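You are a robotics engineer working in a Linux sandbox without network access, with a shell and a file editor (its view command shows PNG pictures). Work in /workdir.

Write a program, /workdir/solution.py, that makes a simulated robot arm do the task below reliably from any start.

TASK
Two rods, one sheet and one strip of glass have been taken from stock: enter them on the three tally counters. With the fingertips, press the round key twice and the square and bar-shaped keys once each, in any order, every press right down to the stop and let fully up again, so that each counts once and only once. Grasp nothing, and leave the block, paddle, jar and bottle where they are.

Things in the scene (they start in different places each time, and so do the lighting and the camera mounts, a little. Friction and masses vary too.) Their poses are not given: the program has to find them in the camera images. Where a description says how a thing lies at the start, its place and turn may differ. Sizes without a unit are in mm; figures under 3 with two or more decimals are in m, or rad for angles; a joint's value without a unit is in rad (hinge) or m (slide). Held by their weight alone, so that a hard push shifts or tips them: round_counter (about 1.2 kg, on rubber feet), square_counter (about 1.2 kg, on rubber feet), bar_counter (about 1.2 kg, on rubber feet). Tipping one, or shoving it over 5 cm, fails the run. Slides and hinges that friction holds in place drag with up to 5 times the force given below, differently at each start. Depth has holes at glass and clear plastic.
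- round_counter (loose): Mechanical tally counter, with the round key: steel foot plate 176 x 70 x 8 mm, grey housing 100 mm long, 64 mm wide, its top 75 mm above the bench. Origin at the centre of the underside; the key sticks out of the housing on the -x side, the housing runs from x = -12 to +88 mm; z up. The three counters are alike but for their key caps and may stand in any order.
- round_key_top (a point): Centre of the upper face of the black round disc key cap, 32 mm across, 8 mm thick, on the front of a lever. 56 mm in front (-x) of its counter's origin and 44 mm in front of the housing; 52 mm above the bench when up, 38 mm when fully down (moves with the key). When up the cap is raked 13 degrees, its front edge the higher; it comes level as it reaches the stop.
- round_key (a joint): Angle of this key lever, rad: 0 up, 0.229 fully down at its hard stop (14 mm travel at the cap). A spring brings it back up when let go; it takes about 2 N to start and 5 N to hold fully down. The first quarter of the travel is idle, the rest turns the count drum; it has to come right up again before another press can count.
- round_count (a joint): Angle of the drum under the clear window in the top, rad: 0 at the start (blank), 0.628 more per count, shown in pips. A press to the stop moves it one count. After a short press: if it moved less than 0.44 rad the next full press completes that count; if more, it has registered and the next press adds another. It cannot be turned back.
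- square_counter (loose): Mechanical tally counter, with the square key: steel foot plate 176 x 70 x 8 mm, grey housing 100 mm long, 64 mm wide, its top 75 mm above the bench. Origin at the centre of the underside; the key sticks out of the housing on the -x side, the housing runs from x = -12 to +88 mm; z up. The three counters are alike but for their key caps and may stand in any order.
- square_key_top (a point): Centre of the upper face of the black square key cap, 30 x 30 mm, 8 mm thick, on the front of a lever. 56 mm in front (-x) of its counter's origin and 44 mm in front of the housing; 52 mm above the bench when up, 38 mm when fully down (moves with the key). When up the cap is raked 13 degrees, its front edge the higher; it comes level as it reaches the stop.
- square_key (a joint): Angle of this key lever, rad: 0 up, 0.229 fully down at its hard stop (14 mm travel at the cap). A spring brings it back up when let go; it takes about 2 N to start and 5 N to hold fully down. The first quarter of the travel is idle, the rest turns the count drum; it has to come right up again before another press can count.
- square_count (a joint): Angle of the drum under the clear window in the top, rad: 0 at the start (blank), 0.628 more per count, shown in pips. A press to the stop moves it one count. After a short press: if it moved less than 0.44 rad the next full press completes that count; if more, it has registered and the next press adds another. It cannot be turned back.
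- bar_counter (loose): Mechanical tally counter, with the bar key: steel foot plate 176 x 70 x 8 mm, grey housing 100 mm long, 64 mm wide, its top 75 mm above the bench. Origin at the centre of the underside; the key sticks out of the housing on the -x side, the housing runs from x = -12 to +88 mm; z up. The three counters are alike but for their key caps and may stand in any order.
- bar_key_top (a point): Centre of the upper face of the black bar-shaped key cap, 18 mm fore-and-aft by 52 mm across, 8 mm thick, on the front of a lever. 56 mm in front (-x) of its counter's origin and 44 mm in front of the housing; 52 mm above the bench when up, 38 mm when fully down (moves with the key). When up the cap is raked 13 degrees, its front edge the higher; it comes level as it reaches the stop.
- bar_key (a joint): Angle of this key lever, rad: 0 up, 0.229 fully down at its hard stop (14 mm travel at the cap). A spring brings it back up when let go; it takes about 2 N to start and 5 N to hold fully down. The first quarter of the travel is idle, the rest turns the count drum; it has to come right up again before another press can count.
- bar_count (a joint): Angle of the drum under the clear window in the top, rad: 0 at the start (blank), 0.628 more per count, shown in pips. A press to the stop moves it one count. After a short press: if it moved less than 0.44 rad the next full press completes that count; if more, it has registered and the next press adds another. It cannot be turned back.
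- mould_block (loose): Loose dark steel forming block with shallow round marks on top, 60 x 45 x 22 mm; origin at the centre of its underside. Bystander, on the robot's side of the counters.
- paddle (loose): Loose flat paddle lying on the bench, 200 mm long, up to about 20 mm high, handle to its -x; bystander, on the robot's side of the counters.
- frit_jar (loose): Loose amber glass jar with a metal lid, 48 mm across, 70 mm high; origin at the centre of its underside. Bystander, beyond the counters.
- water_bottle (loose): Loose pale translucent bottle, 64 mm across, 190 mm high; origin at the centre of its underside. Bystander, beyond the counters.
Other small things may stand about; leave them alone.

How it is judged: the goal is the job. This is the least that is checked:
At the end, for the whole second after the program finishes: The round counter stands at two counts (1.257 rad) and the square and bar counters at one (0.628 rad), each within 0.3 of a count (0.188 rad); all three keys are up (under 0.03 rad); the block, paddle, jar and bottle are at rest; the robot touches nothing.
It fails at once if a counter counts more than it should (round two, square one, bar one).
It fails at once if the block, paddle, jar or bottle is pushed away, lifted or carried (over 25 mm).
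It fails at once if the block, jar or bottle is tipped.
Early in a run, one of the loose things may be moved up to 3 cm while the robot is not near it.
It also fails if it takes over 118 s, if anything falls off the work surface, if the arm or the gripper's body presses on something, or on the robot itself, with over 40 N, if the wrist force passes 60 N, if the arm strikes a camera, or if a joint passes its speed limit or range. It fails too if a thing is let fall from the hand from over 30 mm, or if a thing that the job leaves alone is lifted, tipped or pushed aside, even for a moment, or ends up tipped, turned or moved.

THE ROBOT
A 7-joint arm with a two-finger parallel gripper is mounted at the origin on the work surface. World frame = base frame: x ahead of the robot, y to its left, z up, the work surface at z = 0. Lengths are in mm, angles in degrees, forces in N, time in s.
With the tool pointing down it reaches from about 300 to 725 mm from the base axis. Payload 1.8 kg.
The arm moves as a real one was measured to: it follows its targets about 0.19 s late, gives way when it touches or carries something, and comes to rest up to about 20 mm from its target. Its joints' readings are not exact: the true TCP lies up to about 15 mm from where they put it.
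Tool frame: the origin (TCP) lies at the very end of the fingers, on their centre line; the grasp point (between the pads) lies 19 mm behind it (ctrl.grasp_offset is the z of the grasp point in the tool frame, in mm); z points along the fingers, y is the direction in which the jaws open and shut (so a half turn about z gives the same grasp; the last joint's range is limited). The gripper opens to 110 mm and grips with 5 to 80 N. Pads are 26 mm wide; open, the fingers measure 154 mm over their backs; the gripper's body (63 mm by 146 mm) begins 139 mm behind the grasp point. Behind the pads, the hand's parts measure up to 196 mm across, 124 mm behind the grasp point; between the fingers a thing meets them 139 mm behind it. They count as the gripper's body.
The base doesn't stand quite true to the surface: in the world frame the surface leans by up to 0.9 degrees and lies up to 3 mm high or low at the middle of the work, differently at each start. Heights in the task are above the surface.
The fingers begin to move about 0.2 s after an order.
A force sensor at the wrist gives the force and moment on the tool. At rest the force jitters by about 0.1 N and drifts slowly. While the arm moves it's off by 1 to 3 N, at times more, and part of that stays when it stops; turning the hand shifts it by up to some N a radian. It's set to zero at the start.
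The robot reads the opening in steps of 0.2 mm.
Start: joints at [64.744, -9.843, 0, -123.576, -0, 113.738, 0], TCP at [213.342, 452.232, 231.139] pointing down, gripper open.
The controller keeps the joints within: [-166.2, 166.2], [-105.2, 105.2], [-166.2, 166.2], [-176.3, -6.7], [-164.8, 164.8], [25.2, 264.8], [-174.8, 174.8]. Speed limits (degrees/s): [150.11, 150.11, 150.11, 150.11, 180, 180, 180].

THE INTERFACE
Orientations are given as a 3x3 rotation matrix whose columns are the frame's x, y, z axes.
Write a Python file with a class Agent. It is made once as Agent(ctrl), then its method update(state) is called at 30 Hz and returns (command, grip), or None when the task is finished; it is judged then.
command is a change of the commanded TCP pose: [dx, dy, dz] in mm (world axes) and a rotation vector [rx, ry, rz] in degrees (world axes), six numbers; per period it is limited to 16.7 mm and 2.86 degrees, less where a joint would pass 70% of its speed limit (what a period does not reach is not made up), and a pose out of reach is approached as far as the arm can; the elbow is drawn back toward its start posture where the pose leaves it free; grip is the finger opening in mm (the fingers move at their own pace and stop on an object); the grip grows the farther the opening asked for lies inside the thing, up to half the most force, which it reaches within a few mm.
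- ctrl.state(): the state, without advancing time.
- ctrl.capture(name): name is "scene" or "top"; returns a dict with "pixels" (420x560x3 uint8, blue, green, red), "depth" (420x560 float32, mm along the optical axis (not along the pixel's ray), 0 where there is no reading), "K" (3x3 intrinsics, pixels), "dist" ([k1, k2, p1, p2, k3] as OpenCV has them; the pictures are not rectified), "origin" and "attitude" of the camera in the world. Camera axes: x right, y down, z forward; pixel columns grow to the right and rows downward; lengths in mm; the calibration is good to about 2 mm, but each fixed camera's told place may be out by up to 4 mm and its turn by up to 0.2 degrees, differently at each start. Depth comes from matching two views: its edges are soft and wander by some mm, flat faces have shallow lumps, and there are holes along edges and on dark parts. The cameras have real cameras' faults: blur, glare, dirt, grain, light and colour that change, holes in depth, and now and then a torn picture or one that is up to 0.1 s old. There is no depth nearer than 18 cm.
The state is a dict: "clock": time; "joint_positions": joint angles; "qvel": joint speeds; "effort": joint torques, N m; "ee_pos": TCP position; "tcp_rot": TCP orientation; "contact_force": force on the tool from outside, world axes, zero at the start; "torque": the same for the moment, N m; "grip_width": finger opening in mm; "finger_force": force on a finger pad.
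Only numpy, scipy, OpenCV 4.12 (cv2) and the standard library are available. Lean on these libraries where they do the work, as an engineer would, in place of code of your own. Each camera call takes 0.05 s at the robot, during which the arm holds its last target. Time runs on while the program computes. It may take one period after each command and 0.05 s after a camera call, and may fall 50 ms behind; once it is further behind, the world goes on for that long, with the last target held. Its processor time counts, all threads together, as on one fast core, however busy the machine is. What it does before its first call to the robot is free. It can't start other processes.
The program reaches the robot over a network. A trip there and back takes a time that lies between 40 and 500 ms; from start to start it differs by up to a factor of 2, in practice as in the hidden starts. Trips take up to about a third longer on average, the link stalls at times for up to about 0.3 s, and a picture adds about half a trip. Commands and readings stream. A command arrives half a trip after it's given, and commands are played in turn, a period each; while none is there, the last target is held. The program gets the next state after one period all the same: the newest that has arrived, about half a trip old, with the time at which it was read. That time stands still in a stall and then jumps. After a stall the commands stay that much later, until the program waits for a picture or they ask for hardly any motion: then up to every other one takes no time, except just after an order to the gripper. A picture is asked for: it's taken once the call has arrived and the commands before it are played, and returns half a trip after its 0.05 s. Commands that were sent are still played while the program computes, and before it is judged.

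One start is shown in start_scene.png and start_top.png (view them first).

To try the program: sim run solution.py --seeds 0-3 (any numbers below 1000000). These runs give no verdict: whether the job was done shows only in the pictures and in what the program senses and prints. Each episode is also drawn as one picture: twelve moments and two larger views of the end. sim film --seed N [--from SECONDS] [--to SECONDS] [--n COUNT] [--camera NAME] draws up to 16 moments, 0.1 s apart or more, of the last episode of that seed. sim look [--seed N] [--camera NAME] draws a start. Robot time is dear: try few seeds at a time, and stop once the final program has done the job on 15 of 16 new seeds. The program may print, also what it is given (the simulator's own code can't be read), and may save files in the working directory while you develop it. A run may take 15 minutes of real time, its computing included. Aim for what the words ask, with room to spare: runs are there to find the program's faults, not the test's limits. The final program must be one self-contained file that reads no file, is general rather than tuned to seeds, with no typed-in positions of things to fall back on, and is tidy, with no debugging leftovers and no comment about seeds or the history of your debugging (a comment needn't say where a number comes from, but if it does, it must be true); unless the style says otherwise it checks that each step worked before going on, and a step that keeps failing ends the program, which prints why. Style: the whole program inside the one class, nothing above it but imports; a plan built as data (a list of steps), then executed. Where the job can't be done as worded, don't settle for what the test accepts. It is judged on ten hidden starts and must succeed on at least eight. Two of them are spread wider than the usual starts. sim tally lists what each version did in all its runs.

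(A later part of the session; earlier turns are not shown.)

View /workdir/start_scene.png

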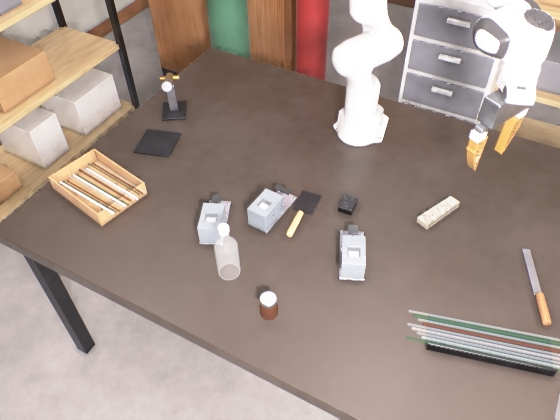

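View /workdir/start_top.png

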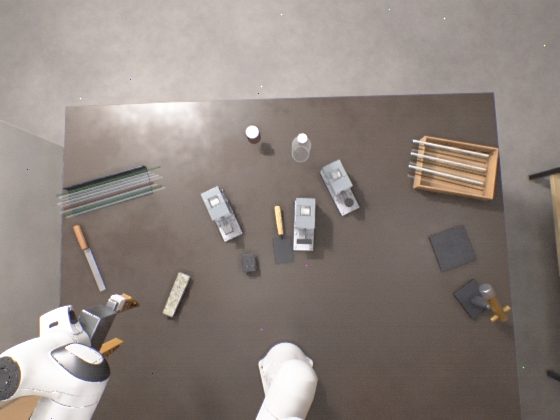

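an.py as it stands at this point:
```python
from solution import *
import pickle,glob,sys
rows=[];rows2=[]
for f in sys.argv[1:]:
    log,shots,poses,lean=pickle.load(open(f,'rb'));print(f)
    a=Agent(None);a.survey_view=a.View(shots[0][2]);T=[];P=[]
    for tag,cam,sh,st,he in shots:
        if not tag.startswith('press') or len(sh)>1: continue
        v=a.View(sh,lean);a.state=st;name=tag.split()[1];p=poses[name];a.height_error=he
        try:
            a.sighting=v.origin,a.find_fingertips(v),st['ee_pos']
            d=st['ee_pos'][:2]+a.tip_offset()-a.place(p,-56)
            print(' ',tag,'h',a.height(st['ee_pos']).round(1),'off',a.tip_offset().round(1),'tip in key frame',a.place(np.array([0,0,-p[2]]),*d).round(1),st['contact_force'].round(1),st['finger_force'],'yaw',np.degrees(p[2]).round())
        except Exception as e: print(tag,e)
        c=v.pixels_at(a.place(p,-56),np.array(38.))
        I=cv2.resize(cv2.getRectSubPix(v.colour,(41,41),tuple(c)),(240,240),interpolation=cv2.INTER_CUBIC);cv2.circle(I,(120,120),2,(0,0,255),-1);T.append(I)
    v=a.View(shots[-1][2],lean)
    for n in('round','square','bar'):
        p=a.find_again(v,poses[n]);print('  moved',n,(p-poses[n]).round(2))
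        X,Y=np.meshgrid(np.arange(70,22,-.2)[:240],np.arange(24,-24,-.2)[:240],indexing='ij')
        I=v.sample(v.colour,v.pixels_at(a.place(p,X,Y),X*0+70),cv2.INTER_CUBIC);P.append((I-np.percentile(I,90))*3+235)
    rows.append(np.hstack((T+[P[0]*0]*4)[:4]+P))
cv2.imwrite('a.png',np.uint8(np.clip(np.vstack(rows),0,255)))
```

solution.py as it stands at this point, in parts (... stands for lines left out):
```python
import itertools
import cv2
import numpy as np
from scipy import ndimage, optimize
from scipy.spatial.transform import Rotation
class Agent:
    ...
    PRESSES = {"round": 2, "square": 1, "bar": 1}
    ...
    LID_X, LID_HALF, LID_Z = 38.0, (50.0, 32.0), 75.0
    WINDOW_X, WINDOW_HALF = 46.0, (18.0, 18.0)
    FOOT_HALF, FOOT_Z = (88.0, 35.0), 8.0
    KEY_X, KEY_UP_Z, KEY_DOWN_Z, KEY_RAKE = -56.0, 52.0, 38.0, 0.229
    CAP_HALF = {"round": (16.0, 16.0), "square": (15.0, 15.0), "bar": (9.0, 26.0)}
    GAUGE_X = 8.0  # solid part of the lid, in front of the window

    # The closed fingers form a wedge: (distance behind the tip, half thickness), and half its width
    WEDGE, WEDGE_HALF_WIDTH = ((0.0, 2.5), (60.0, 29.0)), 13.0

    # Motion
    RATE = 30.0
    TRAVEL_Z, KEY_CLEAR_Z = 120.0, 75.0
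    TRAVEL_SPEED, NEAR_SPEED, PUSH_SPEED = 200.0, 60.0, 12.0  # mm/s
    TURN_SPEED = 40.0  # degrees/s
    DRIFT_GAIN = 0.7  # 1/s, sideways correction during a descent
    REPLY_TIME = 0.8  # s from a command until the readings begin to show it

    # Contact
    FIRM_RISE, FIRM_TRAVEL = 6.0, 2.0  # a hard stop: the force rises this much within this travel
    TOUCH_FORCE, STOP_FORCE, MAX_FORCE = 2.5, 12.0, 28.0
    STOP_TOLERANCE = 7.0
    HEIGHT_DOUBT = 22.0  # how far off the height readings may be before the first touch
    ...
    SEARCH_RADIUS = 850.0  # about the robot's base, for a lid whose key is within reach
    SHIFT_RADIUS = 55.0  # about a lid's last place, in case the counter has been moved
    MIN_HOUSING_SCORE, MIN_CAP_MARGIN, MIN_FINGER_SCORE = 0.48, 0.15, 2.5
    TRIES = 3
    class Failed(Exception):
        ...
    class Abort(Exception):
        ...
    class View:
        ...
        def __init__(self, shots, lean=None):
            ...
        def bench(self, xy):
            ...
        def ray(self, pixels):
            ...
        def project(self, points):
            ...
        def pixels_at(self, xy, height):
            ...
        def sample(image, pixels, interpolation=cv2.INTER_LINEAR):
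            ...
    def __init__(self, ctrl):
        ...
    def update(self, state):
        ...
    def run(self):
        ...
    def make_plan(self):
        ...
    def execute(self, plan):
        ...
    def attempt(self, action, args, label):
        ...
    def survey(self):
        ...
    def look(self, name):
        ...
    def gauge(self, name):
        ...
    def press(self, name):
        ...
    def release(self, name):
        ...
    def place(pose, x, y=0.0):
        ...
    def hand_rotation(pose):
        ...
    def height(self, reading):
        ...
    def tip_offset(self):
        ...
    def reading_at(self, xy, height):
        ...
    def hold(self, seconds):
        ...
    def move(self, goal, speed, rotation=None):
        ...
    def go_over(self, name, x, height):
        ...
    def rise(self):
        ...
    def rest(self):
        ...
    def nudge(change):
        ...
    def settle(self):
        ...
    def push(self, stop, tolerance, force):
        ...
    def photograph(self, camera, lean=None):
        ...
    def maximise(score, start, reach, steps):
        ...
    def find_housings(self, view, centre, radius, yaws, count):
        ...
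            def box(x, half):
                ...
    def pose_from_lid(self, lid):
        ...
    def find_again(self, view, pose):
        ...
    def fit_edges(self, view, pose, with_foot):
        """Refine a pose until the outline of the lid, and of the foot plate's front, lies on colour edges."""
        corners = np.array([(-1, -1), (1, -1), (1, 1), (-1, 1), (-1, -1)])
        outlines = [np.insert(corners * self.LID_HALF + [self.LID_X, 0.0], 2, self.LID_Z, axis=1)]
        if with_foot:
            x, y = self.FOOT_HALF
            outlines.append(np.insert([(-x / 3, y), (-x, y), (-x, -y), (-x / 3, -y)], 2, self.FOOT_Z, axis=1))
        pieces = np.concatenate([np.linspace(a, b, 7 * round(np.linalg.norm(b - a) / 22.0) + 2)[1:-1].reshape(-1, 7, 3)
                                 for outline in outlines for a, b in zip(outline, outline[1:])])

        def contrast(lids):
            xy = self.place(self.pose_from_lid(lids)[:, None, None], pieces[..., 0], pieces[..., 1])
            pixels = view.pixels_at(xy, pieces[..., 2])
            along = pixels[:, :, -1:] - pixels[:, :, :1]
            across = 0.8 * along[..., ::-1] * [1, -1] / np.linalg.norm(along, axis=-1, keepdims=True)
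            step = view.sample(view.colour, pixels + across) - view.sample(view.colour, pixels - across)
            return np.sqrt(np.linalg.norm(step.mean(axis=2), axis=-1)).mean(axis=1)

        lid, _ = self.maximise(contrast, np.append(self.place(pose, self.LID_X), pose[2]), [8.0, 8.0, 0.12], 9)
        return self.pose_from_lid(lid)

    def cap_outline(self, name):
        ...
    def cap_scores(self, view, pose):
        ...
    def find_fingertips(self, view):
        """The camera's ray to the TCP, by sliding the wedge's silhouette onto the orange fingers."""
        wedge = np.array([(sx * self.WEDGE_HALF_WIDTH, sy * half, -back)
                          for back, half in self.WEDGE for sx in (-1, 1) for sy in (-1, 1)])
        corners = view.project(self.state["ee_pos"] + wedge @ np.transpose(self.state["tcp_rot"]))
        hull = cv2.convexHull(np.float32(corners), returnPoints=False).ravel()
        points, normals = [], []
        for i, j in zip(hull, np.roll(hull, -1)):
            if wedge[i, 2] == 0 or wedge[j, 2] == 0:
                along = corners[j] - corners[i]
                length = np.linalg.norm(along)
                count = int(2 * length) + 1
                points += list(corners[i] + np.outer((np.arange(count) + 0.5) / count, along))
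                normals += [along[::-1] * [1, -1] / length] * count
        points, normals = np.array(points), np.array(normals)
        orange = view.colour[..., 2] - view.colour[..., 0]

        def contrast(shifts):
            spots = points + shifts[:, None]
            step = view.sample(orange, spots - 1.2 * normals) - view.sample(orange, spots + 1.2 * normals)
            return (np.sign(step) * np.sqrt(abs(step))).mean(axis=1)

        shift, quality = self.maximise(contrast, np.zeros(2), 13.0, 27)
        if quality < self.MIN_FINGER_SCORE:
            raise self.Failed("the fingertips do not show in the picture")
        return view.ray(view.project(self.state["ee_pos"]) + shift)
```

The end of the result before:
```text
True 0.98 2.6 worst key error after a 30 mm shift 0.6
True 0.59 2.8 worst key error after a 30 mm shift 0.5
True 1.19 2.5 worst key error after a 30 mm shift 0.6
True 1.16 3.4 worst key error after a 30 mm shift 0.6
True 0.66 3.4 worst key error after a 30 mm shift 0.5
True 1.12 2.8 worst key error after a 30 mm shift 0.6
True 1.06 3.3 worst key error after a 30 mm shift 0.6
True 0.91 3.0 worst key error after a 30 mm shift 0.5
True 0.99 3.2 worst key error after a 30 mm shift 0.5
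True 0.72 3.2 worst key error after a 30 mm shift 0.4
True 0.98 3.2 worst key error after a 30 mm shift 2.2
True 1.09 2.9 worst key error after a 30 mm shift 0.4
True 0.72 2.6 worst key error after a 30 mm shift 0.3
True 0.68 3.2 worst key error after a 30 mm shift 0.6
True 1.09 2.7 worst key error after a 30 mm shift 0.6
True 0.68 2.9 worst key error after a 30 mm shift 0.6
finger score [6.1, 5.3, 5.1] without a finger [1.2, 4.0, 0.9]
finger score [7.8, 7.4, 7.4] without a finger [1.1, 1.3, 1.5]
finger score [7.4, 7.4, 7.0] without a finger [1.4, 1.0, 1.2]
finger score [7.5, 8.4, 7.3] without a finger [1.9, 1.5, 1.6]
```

```bash
cd /workdir; cat > t7.py <<'E'
from solution import *
import pickle,glob,sys
rows=[]
for f in sorted(glob.glob('data/r_*')):
    log,shots,poses,lean=pickle.load(open(f,'rb'));a=Agent(None);T=[]
    for tag,cam,sh,st,he in shots:
        if tag.startswith('look'):
            a.state=st;v=a.View(sh,lean);r=a.find_fingertips(v);c=v.project(v.origin+r*1000)
            B,G,R=np.moveaxis(v.colour,2,0)
            for im in(v.colour,np.dstack([(R-B)*2+20]*3),np.dstack([(R-B)/(R+B+20)*500+20]*3)):
                I=cv2.resize(cv2.getRectSubPix(im,(51,67),tuple(c-[0,8])),None,fx=4,fy=4,interpolation=cv2.INTER_CUBIC);cv2.circle(I,(102,166),2,(0,0,255),-1);T.append(I)
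    rows.append(np.hstack(T))
cv2.imwrite('a.png',np.uint8(np.clip(np.vstack(rows),0,255)))
E
python3 t7.py
```

View /workdir/a.png

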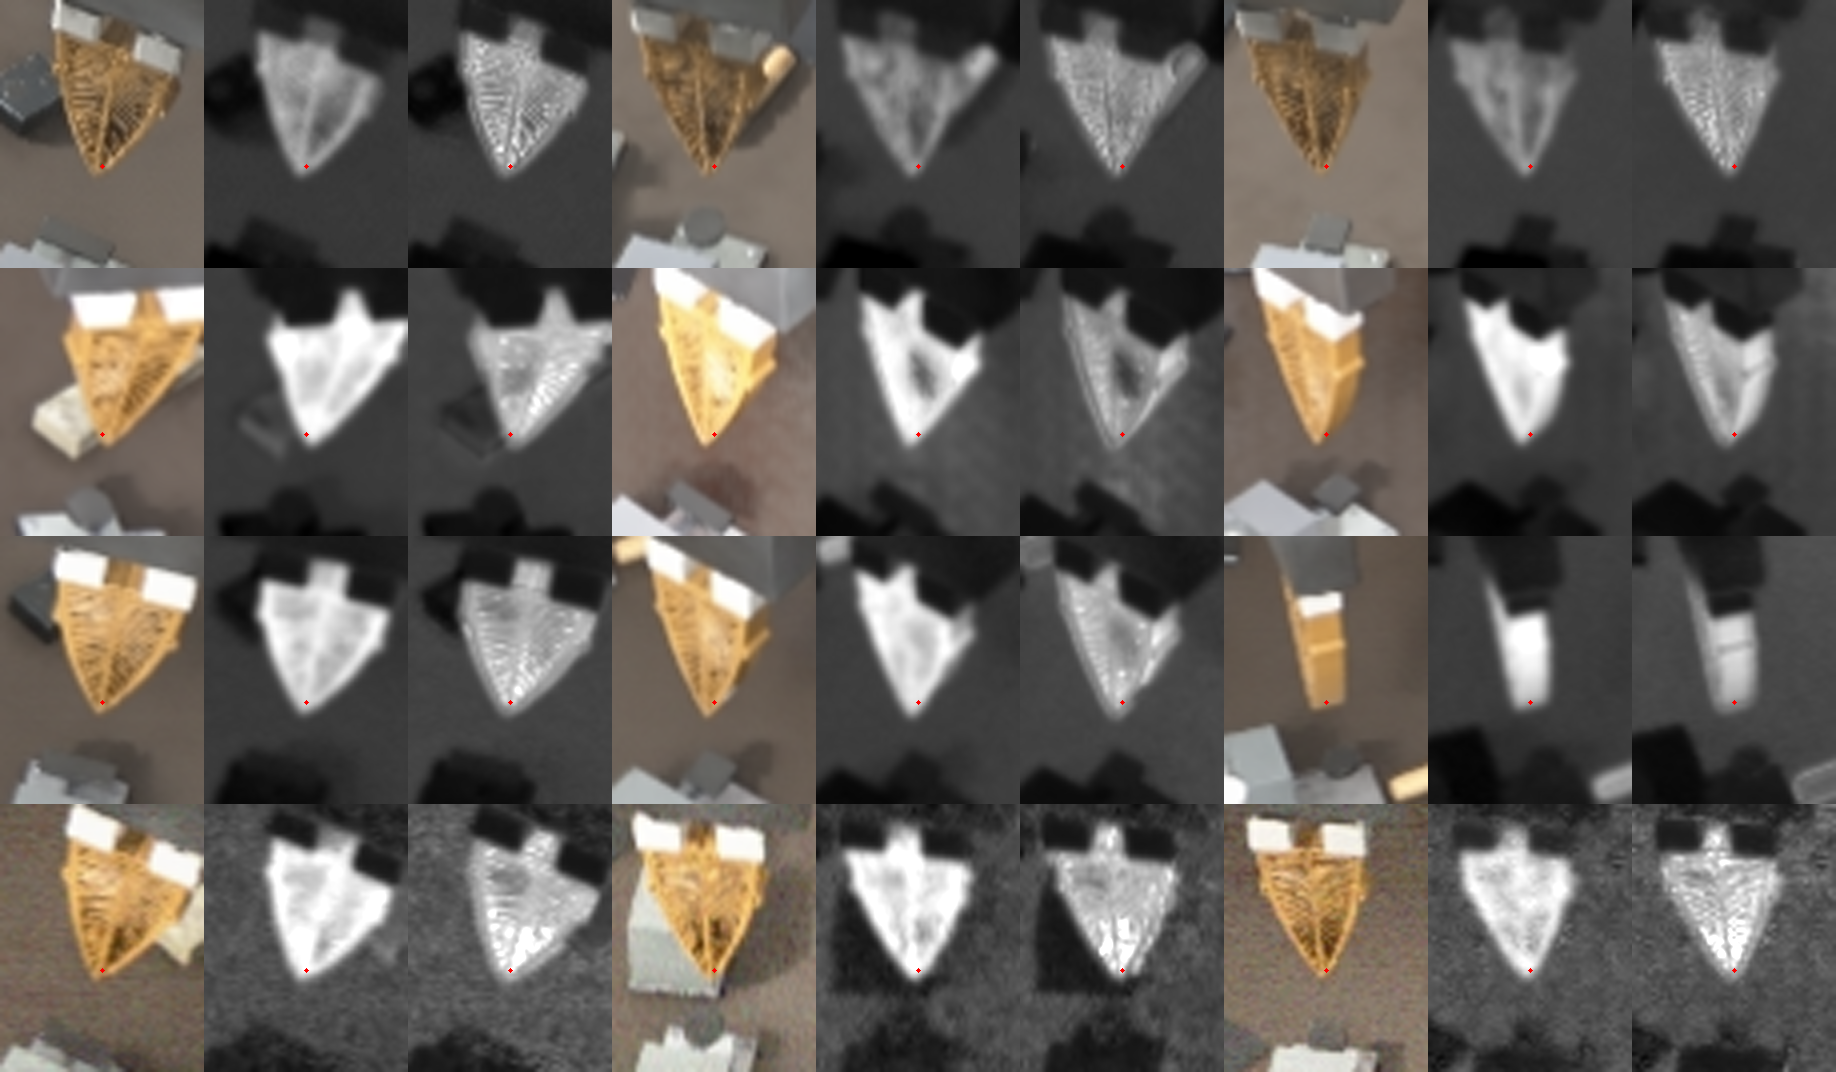

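```bash
cd /workdir; cat > t8.py <<'E'
from solution import *
import pickle,glob,sys,copy
def fit(a,view,bg,mode,top=60):
    W=((0,2.5),(60,29)) if top==60 else ((0,2.2),(40,20.5),(75,34))
    wedge = np.array([(sx*13, sy * half, -back) for back, half in W for sx in (-1, 1) for sy in (-1, 1)])
    corners = view.project(a.state["ee_pos"] + wedge @ np.transpose(a.state["tcp_rot"]))
    hull = cv2.convexHull(np.float32(corners), returnPoints=False).ravel()
    points, normals = [], []
    for i, j in zip(hull, np.roll(hull, -1)):
        if max(wedge[i, 2],wedge[j, 2]) > -top:
            along = corners[j] - corners[i];length = np.linalg.norm(along);count = int(2 * length) + 1
            points += list(corners[i] + np.outer((np.arange(count) + 0.5) / count, along));normals += [along[::-1] * [1, -1] / length] * count
    points, normals = np.array(points), np.array(normals)
    d=lambda c:c[...,2]-c[...,0]
    def r(c):
        c=cv2.GaussianBlur(c,(0,0),.8);return 250*d(c)/(c[...,2]+c[...,0]+20)
    o={'A':lambda:d(view.colour),'B':lambda:r(view.colour),'C':lambda:r(view.colour),'D':lambda:d(view.colour),'E':lambda:abs(r(view.colour)-r(bg))}[mode]()
    ob=r(bg) if mode=='C' else d(bg)
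    def contrast(shifts):
        spots = points + shifts[:, None];S=lambda im,k:view.sample(im,spots+k*normals)
        step=S(o,-1.2)-S(o,1.2)
        if mode in 'CD':
            b=S(ob,-1.2)-S(ob,1.2); step=step-np.clip(b,0,np.maximum(step,0))
        return (np.sign(step) * np.sqrt(abs(step))).mean(axis=1)
    return a.maximise(contrast, np.zeros(2), 13.0, 27)
rng=np.random.default_rng(0);E={};Z={};Q={}
modes=[(m,t) for m in'ABCDE' for t in(60,75)]
for f in sorted(glob.glob('data/r_*')):
    log,shots,poses,lean=pickle.load(open(f,'rb'));a=Agent(None);bg=a.View(shots[1][2],lean).colour
    d=(bg[...,2]-bg[...,0])[170:260,200:400]*(bg[170:260,200:400].mean(-1)>150);hc=bg[170:260,200:400][d>=np.sort(d.ravel())[-60]].mean(0)
    for tag,cam,sh,st,he in shots:
        if not tag.startswith('look'): continue
        a.state=st;v=a.View(sh,lean);col=v.colour.copy()
        ref={m:fit(a,v,bg,*m) for m in modes}
        for m in modes: Z.setdefault(m,[]).append((ref[m][0]-ref[modes[0]][0])*3);Q.setdefault(m,[]).append(ref[m][1])
        s0=ref[modes[0]][0]
        wedge=np.array([(sx*13,sy*h,-b) for b,h in((0,2),(40,20.5),(75,34),(200,50)) for sx in(-1,1) for sy in(-1,1)])
        al=np.zeros((420,560),np.uint8);cv2.fillConvexPoly(al,np.int32(cv2.convexHull(np.float32(v.project(st['ee_pos']+wedge@st['tcp_rot'].T)+s0))*16),255,cv2.LINE_AA,4);al=al/255.
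        for k in range(25):
            c=v.project(st['ee_pos'])+s0+rng.uniform([-12,-15],[12,6]);th=rng.uniform(-1.6,-.2);u=12*np.array([np.cos(th),np.sin(th)])
            h=np.zeros((420,560),np.uint8);cv2.line(h,tuple(np.int32(c-u)),tuple(np.int32(c+u)),255,6,cv2.LINE_AA);h=cv2.GaussianBlur(np.float32(h)/255,(0,0),.8)
            k1=np.float32(h*(1-al))[...,None];v.colour=col*(1-k1)+hc*k1*np.float32(rng.uniform(.6,1));b2=bg*(1-h[...,None])+hc*h[...,None]
            for m in modes:E.setdefault(m,[]).append(3*np.linalg.norm(fit(a,v,b2,*m)[0]-ref[m][0]))
for m in modes: print(m,'err pct 50/90/99/max',np.percentile(E[m],[50,90,99,100]).round(1),'shift vs A',np.mean(Z[m],0).round(1),np.abs(Z[m]).max().round(1),'Q',np.min(Q[m]).round(1))
E
python3 t8.py
```

```text
('A', 60) err pct 50/90/99/max [ 0.7  2.9 26.4 35.1] shift vs A [0. 0.] 0.0 Q 5.1
('A', 75) err pct 50/90/99/max [ 0.7  2.9 11.1 25.5] shift vs A [-0.1  0.3] 1.0 Q 5.1
('B', 60) err pct 50/90/99/max [1.5 3.6 6.9 8.8] shift vs A [ 0.6 -0.1] 5.7 Q 4.8
('B', 75) err pct 50/90/99/max [1.4 3.3 5.1 6.1] shift vs A [0.4 1.1] 4.7 Q 4.8
('C', 60) err pct 50/90/99/max [1.6 4.3 8.3 8.8] shift vs A [ 0.6 -0.3] 6.7 Q 4.5
('C', 75) err pct 50/90/99/max [1.5 3.7 7.2 7.6] shift vs A [0.4 1. ] 4.7 Q 4.6
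('D', 60) err pct 50/90/99/max [ 0.7  4.2 55.3 55.3] shift vs A [0.  0.1] 1.0 Q 4.0
('D', 75) err pct 50/90/99/max [ 0.7  3.4 42.9 43.1] shift vs A [-0.1  0.4] 1.7 Q 3.8
('E', 60) err pct 50/90/99/max [ 1.7  7.8 35.6 39.5] shift vs A [-0.1 -1.2] 6.7 Q 4.4
('E', 75) err pct 50/90/99/max [ 1.5  4.6 33.6 36. ] shift vs A [-0.1 -0. ] 6.7 Q 4.6
```

```bash
cd /workdir; python3 - <<'E'
s=open('solution.py').read()
def rep(a,b):
    global s
    assert s.count(a)==1,a
    s=s.replace(a,b)
rep("((0.0, 2.5), (60.0, 29.0)), 13.0","((0.0, 2.2), (40.0, 20.5), (75.0, 34.0)), 13.0")
rep("if wedge[i, 2] == 0 or wedge[j, 2] == 0:","if max(wedge[i, 2], wedge[j, 2]) > wedge[:, 2].min():  # the model's upper end is not an edge")
a=s.index("        orange = view.colour[..., 2]")
s=s[:a]+'''
        def contrast(image, shifts):
            spots = points + shifts[:, None]
            step = view.sample(image, spots - 1.2 * normals) - view.sample(image, spots + 1.2 * normals)
            return (np.sign(step) * np.sqrt(abs(step))).mean(axis=1)

        # Saturation tells the fingers from pale wood behind them; red less blue has the truer edge.
        blue, _, red = cv2.split(cv2.GaussianBlur(view.colour, (0, 0), 0.8))
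        saturation = 250.0 * (red - blue) / (red + blue + 20.0)
        orange = view.colour[..., 2] - view.colour[..., 0]
        shift, score = self.maximise(lambda shifts: contrast(saturation, shifts), np.zeros(2), 13.0, 27)
        if score < self.MIN_FINGER_SCORE:
            raise self.Failed("the fingertips do not show in the picture")
        shift, _ = self.maximise(lambda shifts: contrast(orange, shifts), shift, 1.0, 9)
        return view.ray(view.project(self.state["ee_pos"]) + shift)
'''
open('solution.py','w').write(s)
t=open('t8.py').read()
t=t.replace("    W=((0","    if mode=='S': return view.project(view.origin+1000*a.find_fingertips(view))-view.project(a.state['ee_pos']),0\n    W=((0").replace("[(m,t) for m in'ABCDE' for t in(60,75)]","[('A',60),('S',75)]")
open('t8.py','w').write(t)
E
python3 t8.py; mkdir -p old; mv data/r_* old/; cat solution.py wrap.txt > dev.py; time sim run dev.py --seeds 100-103 2>&1 | tee run2.log;  python3 an.py data/r_*.pkl
```

View /workdir/a.png

```text
('A', 60) err pct 50/90/99/max [ 0.7  2.9 26.4 35.1] shift vs A [0. 0.] 0.0 Q 5.1
('S', 75) err pct 50/90/99/max [0.8 3.  4.1 4.6] shift vs A [-0.1  0.3] 1.0 Q 0
seed 100: ran (80.34 s, 1.72 s of it while the program computed)
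  peaks (forces smoothed over 0.04 s; joint_speed as a share of its limit): {'wrist_N': 19.08, 'joint_speed': 0.19}
  printed:
      0.0 s  survey: round (513, -292), square (584, 178), bar (523, 10); caps told apart by a margin of 0.94
      8.4 s  look square: key [-4.6  4.1] mm from where it was last seen, fingertips [-4.6  7.8] mm off
     16.4 s  gauge square: the height reads 5.4 mm high, fingertips [-9.3  5.9] mm off
     27.6 s  press square: on the stop with 12.9 N, 13.7 mm down under load, -1.8 mm from the expected height
     31.5 s  release square: fingertips 62 mm above the cap
     33.9 s  look bar: key [-0.5  6. ] mm from where it was last seen, fingertips [-9.5  5. ] mm off
     43.6 s  press bar: on the stop with 13.5 N, 12.4 mm down under load, -0.7 mm from the expected height
     47.5 s  release bar: fingertips 62 mm above the cap
     50.2 s  look round: key [-1.7  5.5] mm from where it was last seen, fingertips [-6.4  8.9] mm off
     60.0 s  press round: on the stop with 13.9 N, 13.0 mm down under load, -0.0 mm from the expected height
     64.0 s  release round: fingertips 62 mm above the cap
     71.8 s  press round: on the stop with 13.8 N, 13.5 mm down under load, -0.0 mm from the expected height
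     75.8 s  release round: fingertips 62 mm above the cap
    Done: every key was pressed to its stop and released.
    finished at 75.7833 19562
seed 101: ran (81.75 s, 1.23 s of it while the program computed)
  peaks (forces smoothed over 0.04 s; joint_speed as a share of its limit): {'wrist_N': 17.89, 'joint_speed': 0.38}
  printed:
      0.0 s  survey: bar (615, 158), round (559, -248), square (494, -55); caps told apart by a margin of 1.07
      8.2 s  look bar: key [4.3 2.4] mm from where it was last seen, fingertips [0.3 9.4] mm off
     16.7 s  gauge bar: the height reads 2.3 mm high, fingertips [-1.6  8.5] mm off
     27.9 s  press bar: on the stop with 12.0 N, 12.5 mm down under load, -1.7 mm from the expected height
     31.9 s  release bar: fingertips 62 mm above the cap
     34.2 s  look square: key [5.6 2.6] mm from where it was last seen, fingertips [-2.9  5. ] mm off
     43.9 s  press square: on the stop with 12.4 N, 12.7 mm down under load, -0.7 mm from the expected height
     47.7 s  release square: fingertips 62 mm above the cap
     50.1 s  look round: key [5.2 2.1] mm from where it was last seen, fingertips [ 2.1 10.4] mm off
     61.4 s  press round: on the stop with 12.1 N, 12.7 mm down under load, +0.3 mm from the expected height
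     65.3 s  release round: fingertips 62 mm above the cap
     73.0 s  press round: on the stop with 12.0 N, 12.9 mm down under load, +0.0 mm from the expected height
     76.9 s  release round: fingertips 62 mm above the cap
    Done: every key was pressed to its stop and released.
    finished at 76.9167 19564
seed 102: ran (78.5 s, 1.6 s of it while the program computed)
  peaks (forces smoothed over 0.04 s; joint_speed as a share of its limit): {'wrist_N': 17.63, 'joint_speed': 0.5}
  printed:
      0.0 s  survey: square (547, -268), bar (499, 356), round (523, -107); caps told apart by a margin of 0.85
      7.4 s  look bar: key [-2.8 -2.4] mm from where it was last seen, fingertips [-4.4  1.8] mm off
     15.1 s  gauge bar: the height reads 2.9 mm high, fingertips [-7.1  1.4] mm off
     26.3 s  press bar: on the stop with 13.1 N, 12.2 mm down under load, -1.6 mm from the expected height
     30.1 s  release bar: fingertips 62 mm above the cap
     33.4 s  look round: key [-2.8 -1.3] mm from where it was last seen, fingertips [-7.9  5.3] mm off
     42.6 s  press round: on the stop with 12.1 N, 12.9 mm down under load, +0.6 mm from the expected height
     46.4 s  release round: fingertips 62 mm above the cap
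     53.8 s  press round: on the stop with 12.2 N, 13.1 mm down under load, +0.0 mm from the expected height
     57.6 s  release round: fingertips 62 mm above the cap
     59.9 s  look square: key [-3.3 -1.1] mm from where it was last seen, fingertips [ 0.6 13.2] mm off
     70.6 s  press square: on the stop with 12.1 N, 13.1 mm down under load, +0.7 mm from the expected height
     74.4 s  release square: fingertips 62 mm above the cap
    Done: every key was pressed to its stop and released.
    finished at 74.4333 19566
seed 103: ran (81.11 s, 1.15 s of it while the program computed)
  peaks (forces smoothed over 0.04 s; joint_speed as a share of its limit): {'wrist_N': 20.48, 'joint_speed': 0.28}
  printed:
      0.0 s  survey: square (499, 160), bar (500, 39), round (547, -185); caps told apart by a margin of 1.33
      8.4 s  look square: key [  1.8 -11.2] mm from where it was last seen, fingertips [0.8 1.5] mm off
     16.8 s  gauge square: the height reads 1.4 mm high, fingertips [-0.4  1.1] mm off
     26.7 s  press square: on the stop with 12.3 N, 12.9 mm down under load, -1.6 mm from the expected height
     30.7 s  release square: fingertips 62 mm above the cap
     32.8 s  look bar: key [  1.8 -11.3] mm from where it was last seen, fingertips [2.  2.6] mm off
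     43.8 s  press bar: on the stop with 14.5 N, 12.5 mm down under load, -0.1 mm from the expected height
     47.9 s  release bar: fingertips 62 mm above the cap
     50.6 s  look round: key [  3.8 -10.9] mm from where it was last seen, fingertips [ 4.2 10.8] mm off
     60.5 s  press round: on the stop with 12.1 N, 13.4 mm down under load, +1.6 mm from the expected height
     64.5 s  release round: fingertips 62 mm above the cap
     72.2 s  press round: on the stop with 12.3 N, 13.5 mm down under load, +0.1 mm from the expected height
     76.2 s  release round: fingertips 62 mm above the cap
    Done: every key was pressed to its stop and released.
    finished at 76.175 19565
seed 100 drawn, picture: /workdir/pics/film_25_100.png
seed 101 drawn, picture: /workdir/pics/film_25_101.png
seed 102 drawn, picture: /workdir/pics/film_25_102.png
seed 103 drawn, picture: /workdir/pics/film_25_103.png
4 run
data/r_19562.pkl
  press square h 37.6 off [-8.9  4.9] tip in key frame [-3.6 -0.4] [-5.2 -1.4 16.6] 8.070176103356062 yaw 30.0
  press bar h 37.5 off [-9.7  5.1] tip in key frame [-0.7 -0.2] [-6.2  0.  18.2] 8.90841589259253 yaw 354.0
  press round h 37.6 off [-9.4  6. ] tip in key frame [-2.3 -3.1] [-5.3  2.5 18.1] 9.11260914255763 yaw 342.0
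  press round h 37.6 off [-9.6  6.2] tip in key frame [-2.6 -3.5] [-5.   2.9 17.9] 8.843988229255046 yaw 342.0
  moved round [ 0.    0.12 -0.  ]
  moved square [3.99 1.56 0.02]
  moved bar [-0.12 -0.13  0.  ]
data/r_19564.pkl
  press bar h 37.5 off [-1.3  6.7] tip in key frame [-3.  -2.8] [-4.3 -1.1 15.7] 7.85093923957902 yaw -1.0
  press square h 37.6 off [-3.1  4.9] tip in key frame [-0.2  0. ] [-5.2  0.5 17.2] 8.5589718844858 yaw 325.0
  press round h 37.6 off [-0.2  7.7] tip in key frame [-1.1 -2.9] [-4.1  1.7 16.4] 8.142406003498763 yaw 350.0
  press round h 37.6 off [0.5 8.5] tip in key frame [-1.3 -2. ] [-4.   2.2 16. ] 7.945543489513511 yaw 350.0
  moved round [-0.11 -0.1  -0.  ]
  moved square [-0.11 -0.22 -0.  ]
  moved bar [0. 0. 0.]
data/r_19565.pkl
  press square h 37.5 off [-1.   0.4] tip in key frame [-2.2 -0.2] [-5.9 -1.4 17. ] 8.609049415244954 yaw 8.0
  press bar h 37.4 off [-0.2  3.6] tip in key frame [-0.7  0.7] [-6.6 -0.2 19.3] 9.758718874581973 yaw 16.0
  press round h 37.6 off [0.9 8.5] tip in key frame [-4.  -0.6] [-4.5  1.7 16.2] 8.202873195405118 yaw 20.0
  press round h 37.5 off [1.2 8.5] tip in key frame [-2.6 -0.7] [-4.5  1.7 16.1] 8.193211224570405 yaw 20.0
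  moved round [ 0.38 -0.01  0.  ]
  moved square [-0.02  0.13 -0.  ]
  moved bar [0. 0. 0.]
data/r_19566.pkl
  press bar h 37.6 off [-7.1  1. ] tip in key frame [-2.2 -2.1] [-4.7 -1.8 16.2] 8.141538691606911 yaw 352.0
  press round h 37.5 off [-11.2   4.1] tip in key frame [-2.6 -2.4] [-5.1  1.  16.7] 8.388933537571575 yaw 325.0
  press round h 37.6 off [-10.4   4.5] tip in key frame [-1.9 -0.8] [-4.9  1.6 15.9] 7.860991172565264 yaw 325.0
  press square h 37.7 off [-2.2 11.1] tip in key frame [-2.8 -1.9] [-4.1  2.  15.4] 7.6737550608413585 yaw 10.0
  moved round [-0.18 -0.1   0.  ]
  moved square [-0.    0.01 -0.  ]
  moved bar [-0.22  0.01 -0.  ]

real	3m59.462s
user	0m0.056s
sys	0m0.010s
```

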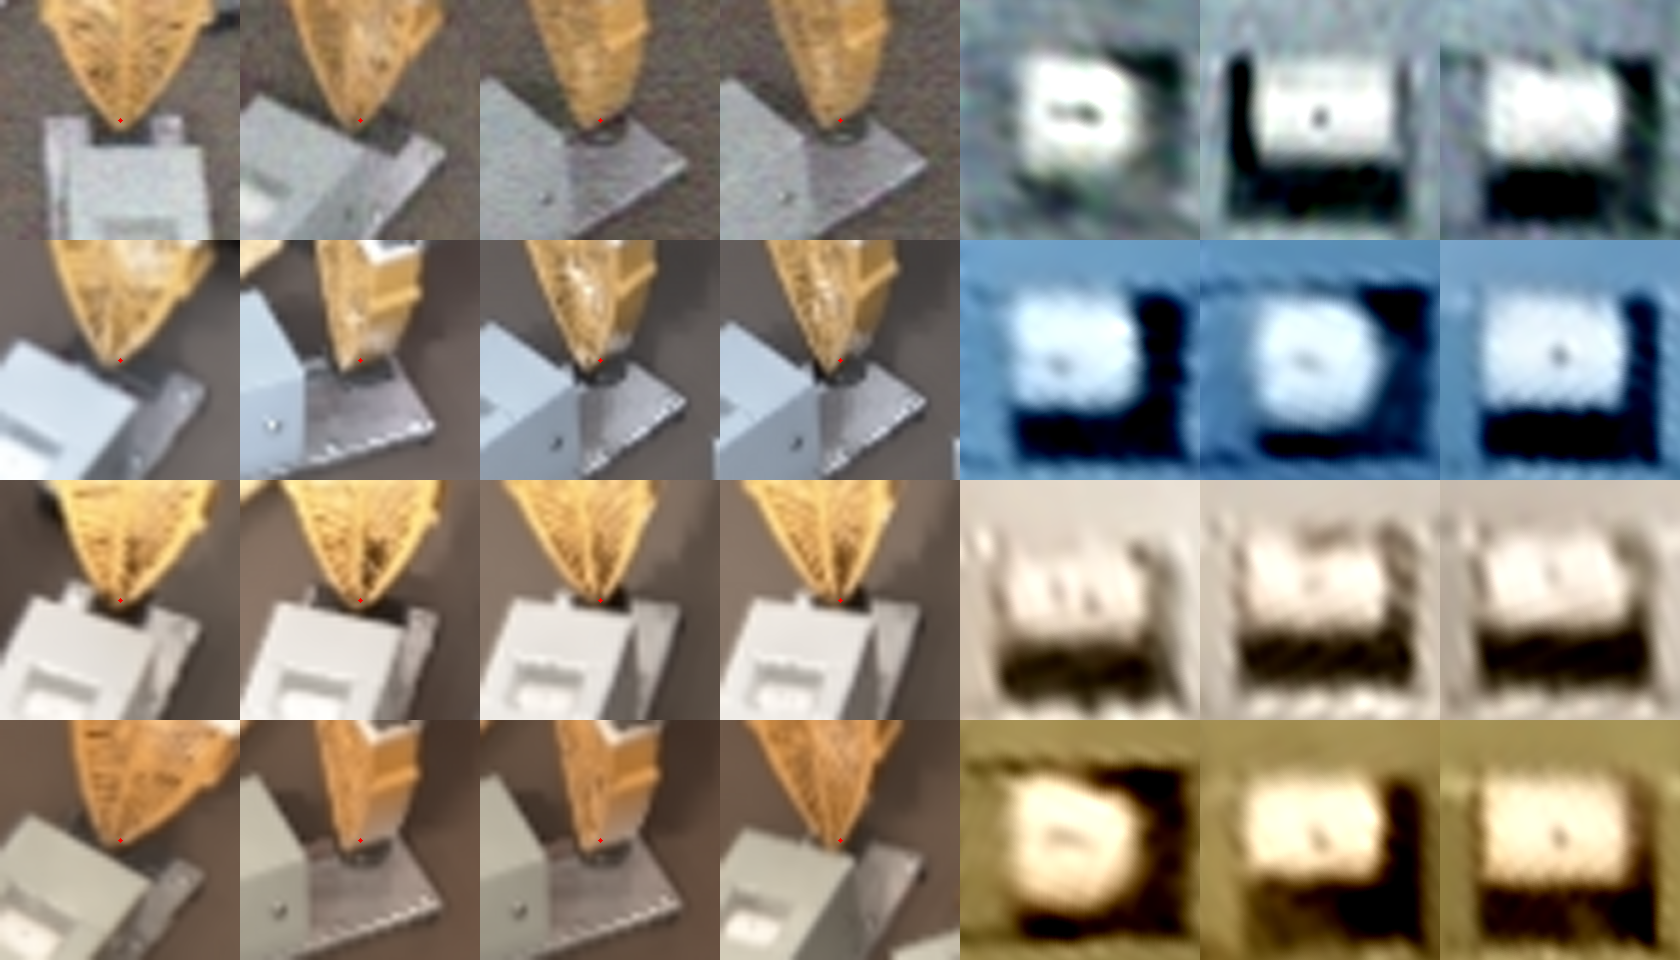

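```bash
cd /workdir; cat > t9.py <<'E'
from solution import *
import pickle,glob
log,shots,poses,lean=pickle.load(open('data/r_19562.pkl','rb'));a=Agent(None);T=[]
for tag,cam,sh,st,he in shots:
    if cam=='scene' and tag in('survey','look square','end'):
        v=a.View(sh,lean);p=a.find_again(v,poses['square']);print(tag,p.round(3))
        c=v.pixels_at(a.place(poses['square'],20.),np.array(75.)).round()
        I=cv2.resize(cv2.getRectSubPix(v.colour,(71,71),tuple(c)),None,fx=8,fy=8,interpolation=cv2.INTER_CUBIC)
        q=v.pixels_at(a.place(p,np.array([-12,88,88,-12.]),np.array([-32,-32,32,32.])),np.full(4,75.))
        cv2.polylines(I,[np.int32((q-c+35.5)*8)],True,(0,0,255));T.append(I)
cv2.imwrite('a.png',np.uint8(np.clip(np.hstack(T),0,255)))
for f in sorted(glob.glob('data/r_*')):
    log=pickle.load(open(f,'rb'))[0]
    V=np.array([abs(l[1]['qvel']) for l in log]);i=V.max(1).argmax();print(V.max(0).round(),log[i][0],log[i][1]['clock'],np.array([l[1]['joint_positions'] for l in log]).min(0).round(),np.array([l[1]['joint_positions'] for l in log]).max(0).round())
E
python3 t9.py
```

View /workdir/a.png

```text
survey [5.83906e+02 1.84324e+02 5.14000e-01]
look square [5.80031e+02 1.81437e+02 5.20000e-01]
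end [5.84068e+02 1.82993e+02 5.34000e-01]
[21. 24. 17. 27.  7. 14. 34.] look bar 32.5083 [ -30.  -11.  -19. -141.   -2.  114.  -15.] [  65.   19.    0. -106.    1.  143.    7.]
[21. 32. 18. 37.  7. 15. 68.] look round 48.875 [ -25.  -10.  -17. -145.   -1.  114.  -16.] [ 65.  24.  -0. -99.   2. 144.  33.]
[24. 22. 22. 25.  5. 14. 51.] look bar 31.5667 [ -23.  -15.  -16. -147.   -3.  114.  -44.] [  65.   12.    0. -124.    0.  145.   13.]
[22. 20. 15. 24.  4. 14. 90.] look square 58.6333 [ -30.  -10.  -18. -138.   -2.  114.  -40.] [  65.   19.    1. -106.    1.  142.   47.]
```

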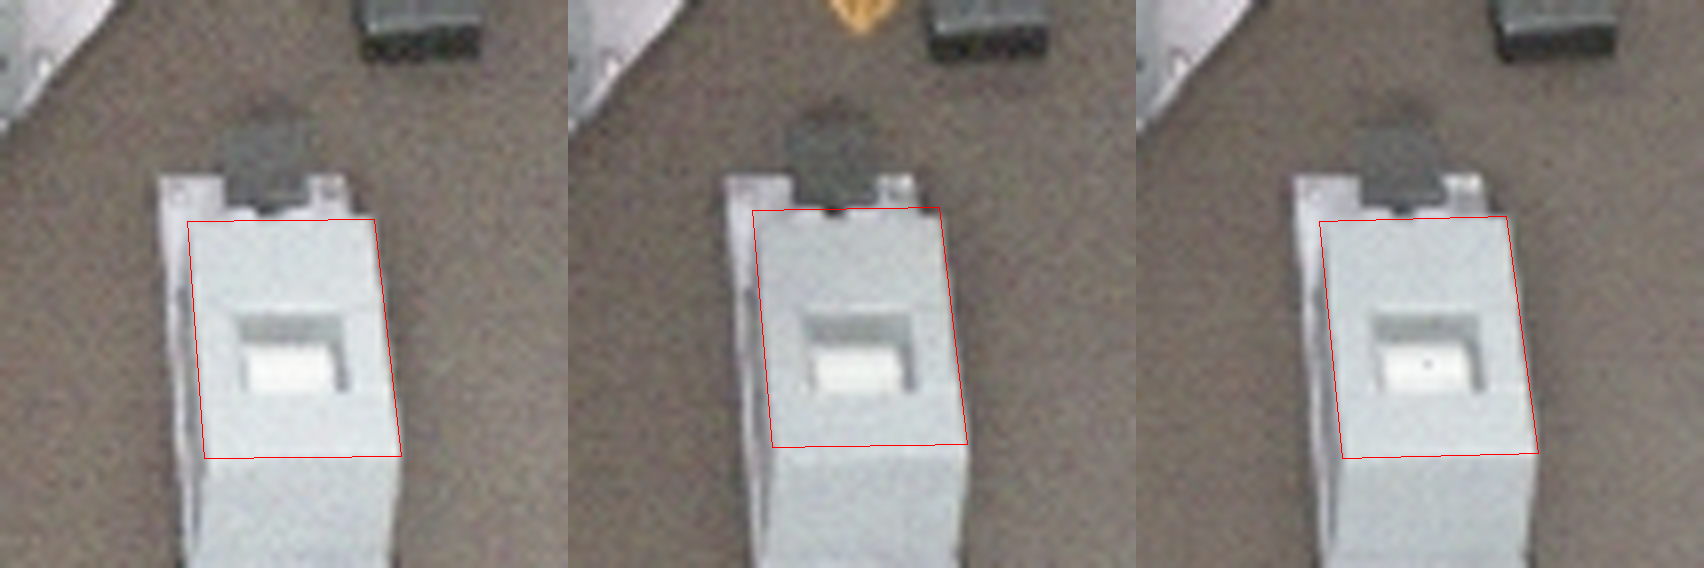

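```bash
cd /workdir; python3 - <<'E'
s=open('solution.py').read()
def rep(a,b):
    global s
    assert s.count(a)==1,a
    s=s.replace(a,b)
rep("TURN_SPEED = 40.0","TURN_SPEED = 30.0")
rep("""        outlines = [np.insert(corners * self.LID_HALF + [self.LID_X, 0.0], 2, self.LID_Z, axis=1)]
""","""        outlines = [np.insert(corners * half + [x, 0.0], 2, self.LID_Z, axis=1)
                    for x, half in ((self.LID_X, self.LID_HALF), (self.WINDOW_X, self.WINDOW_HALF))]
""")
rep("until the outline of the lid, and of the foot plate's front, lies on colour edges","until the lid, its window and, if asked, the foot plate's front lie on colour edges")
open('solution.py','w').write(s)
E
cat > t10.py <<'E'
from solution import *
import pickle,glob
res=pickle.load(open('res.pkl','rb'));a=Agent(None)
V={}
for f in res:
    d=pickle.load(open(f,'rb'));t=a.View(d['top'][:3]);V[f]=(t,a.View(d['scene'][:3],t.lean))
# mean lid picture, to measure the window
X,Y=np.mgrid[15:76,-30:31].astype(float)
for c in(0,1):
    M=np.mean([V[f][c].sample(V[f][c].colour,V[f][c].pixels_at(a.place(r[c],X,Y),X*0+75)).mean(-1) for f in res for r in res[f]],0)
    gx=np.gradient(M[:,22:39].mean(1));gy=np.gradient(M[16:22].mean(0))
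    print('x',[(int(x),round(g)) for x,g in zip(X[:,0],gx) if abs(g)>2.5]);print('y',[(int(x),round(g)) for x,g in zip(Y[0],gy) if abs(g)>2])
for wx,wh in((46,(18,18)),(45,(17,17)),(45,(17,18)),(44,(16,17))):
    a.WINDOW_X,a.WINDOW_HALF=wx,wh;D=[]
    for f in res:
        D.append([[a.place(np.array([0,0,-r[c][2]]),*(a.place(a.fit_edges(V[f][c],r[c]+[2,-2,.03],c==0),-56)-a.place(r[c],-56))) for c in(0,1)] for r in res[f]])
    D=np.reshape(D,(-1,2,2));print(wx,wh,D.mean(0).round(1).tolist(),abs(D).max(0).round(1).tolist())
E
python3 t10.py
```

```text
x [(26, -3), (27, -5), (28, -4), (31, 3), (32, 5), (33, 7), (34, 8), (35, 8), (36, 7), (37, 5), (38, 4), (39, 3), (48, -3), (49, -4), (50, -6), (51, -7), (52, -8), (53, -9), (54, -8), (55, -7), (56, -5), (57, -4), (61, 4), (62, 6), (63, 6), (64, 6), (65, 4)]
y [(-30, 7), (-29, 5), (-28, 2), (-21, -3), (-20, -5), (-19, -6), (-18, -5), (-17, -3), (-14, 4), (-13, 5), (-12, 5), (-11, 4), (-10, 2), (10, -3), (11, -4), (12, -4), (13, -4), (14, -3), (16, 2), (17, 5), (18, 5), (19, 5), (20, 3), (28, -3), (29, -6), (30, -8)]
x [(26, -4), (27, -7), (28, -9), (29, -10), (30, -8), (31, -6), (32, -4), (37, 4), (38, 6), (39, 9), (40, 10), (41, 11), (42, 10), (43, 9), (44, 7), (45, 5), (46, 4), (47, 3), (55, -3), (56, -4), (57, -4), (58, -5), (59, -5), (60, -4), (61, -3)]
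y [(-30, 7), (-29, 5), (-28, 2), (-21, -3), (-20, -5), (-19, -8), (-18, -9), (-17, -8), (-16, -6), (-15, -4), (13, 2), (14, 3), (15, 5), (16, 7), (17, 9), (18, 9), (19, 6), (20, 3), (28, -3), (29, -6), (30, -8)]
46 (18, 18) [[-0.2, -0.0], [-0.1, -0.2]] [[0.6, 0.4], [1.9, 1.9]]
45 (17, 17) [[0.1, 0.0], [0.1, -0.2]] [[1.4, 0.3], [1.9, 2.6]]
45 (17, 18) [[0.1, 0.0], [0.2, -0.2]] [[1.4, 0.3], [1.9, 1.7]]
44 (16, 17) [[0.0, 0.0], [0.4, -0.3]] [[1.5, 0.5], [2.4, 3.4]]
```

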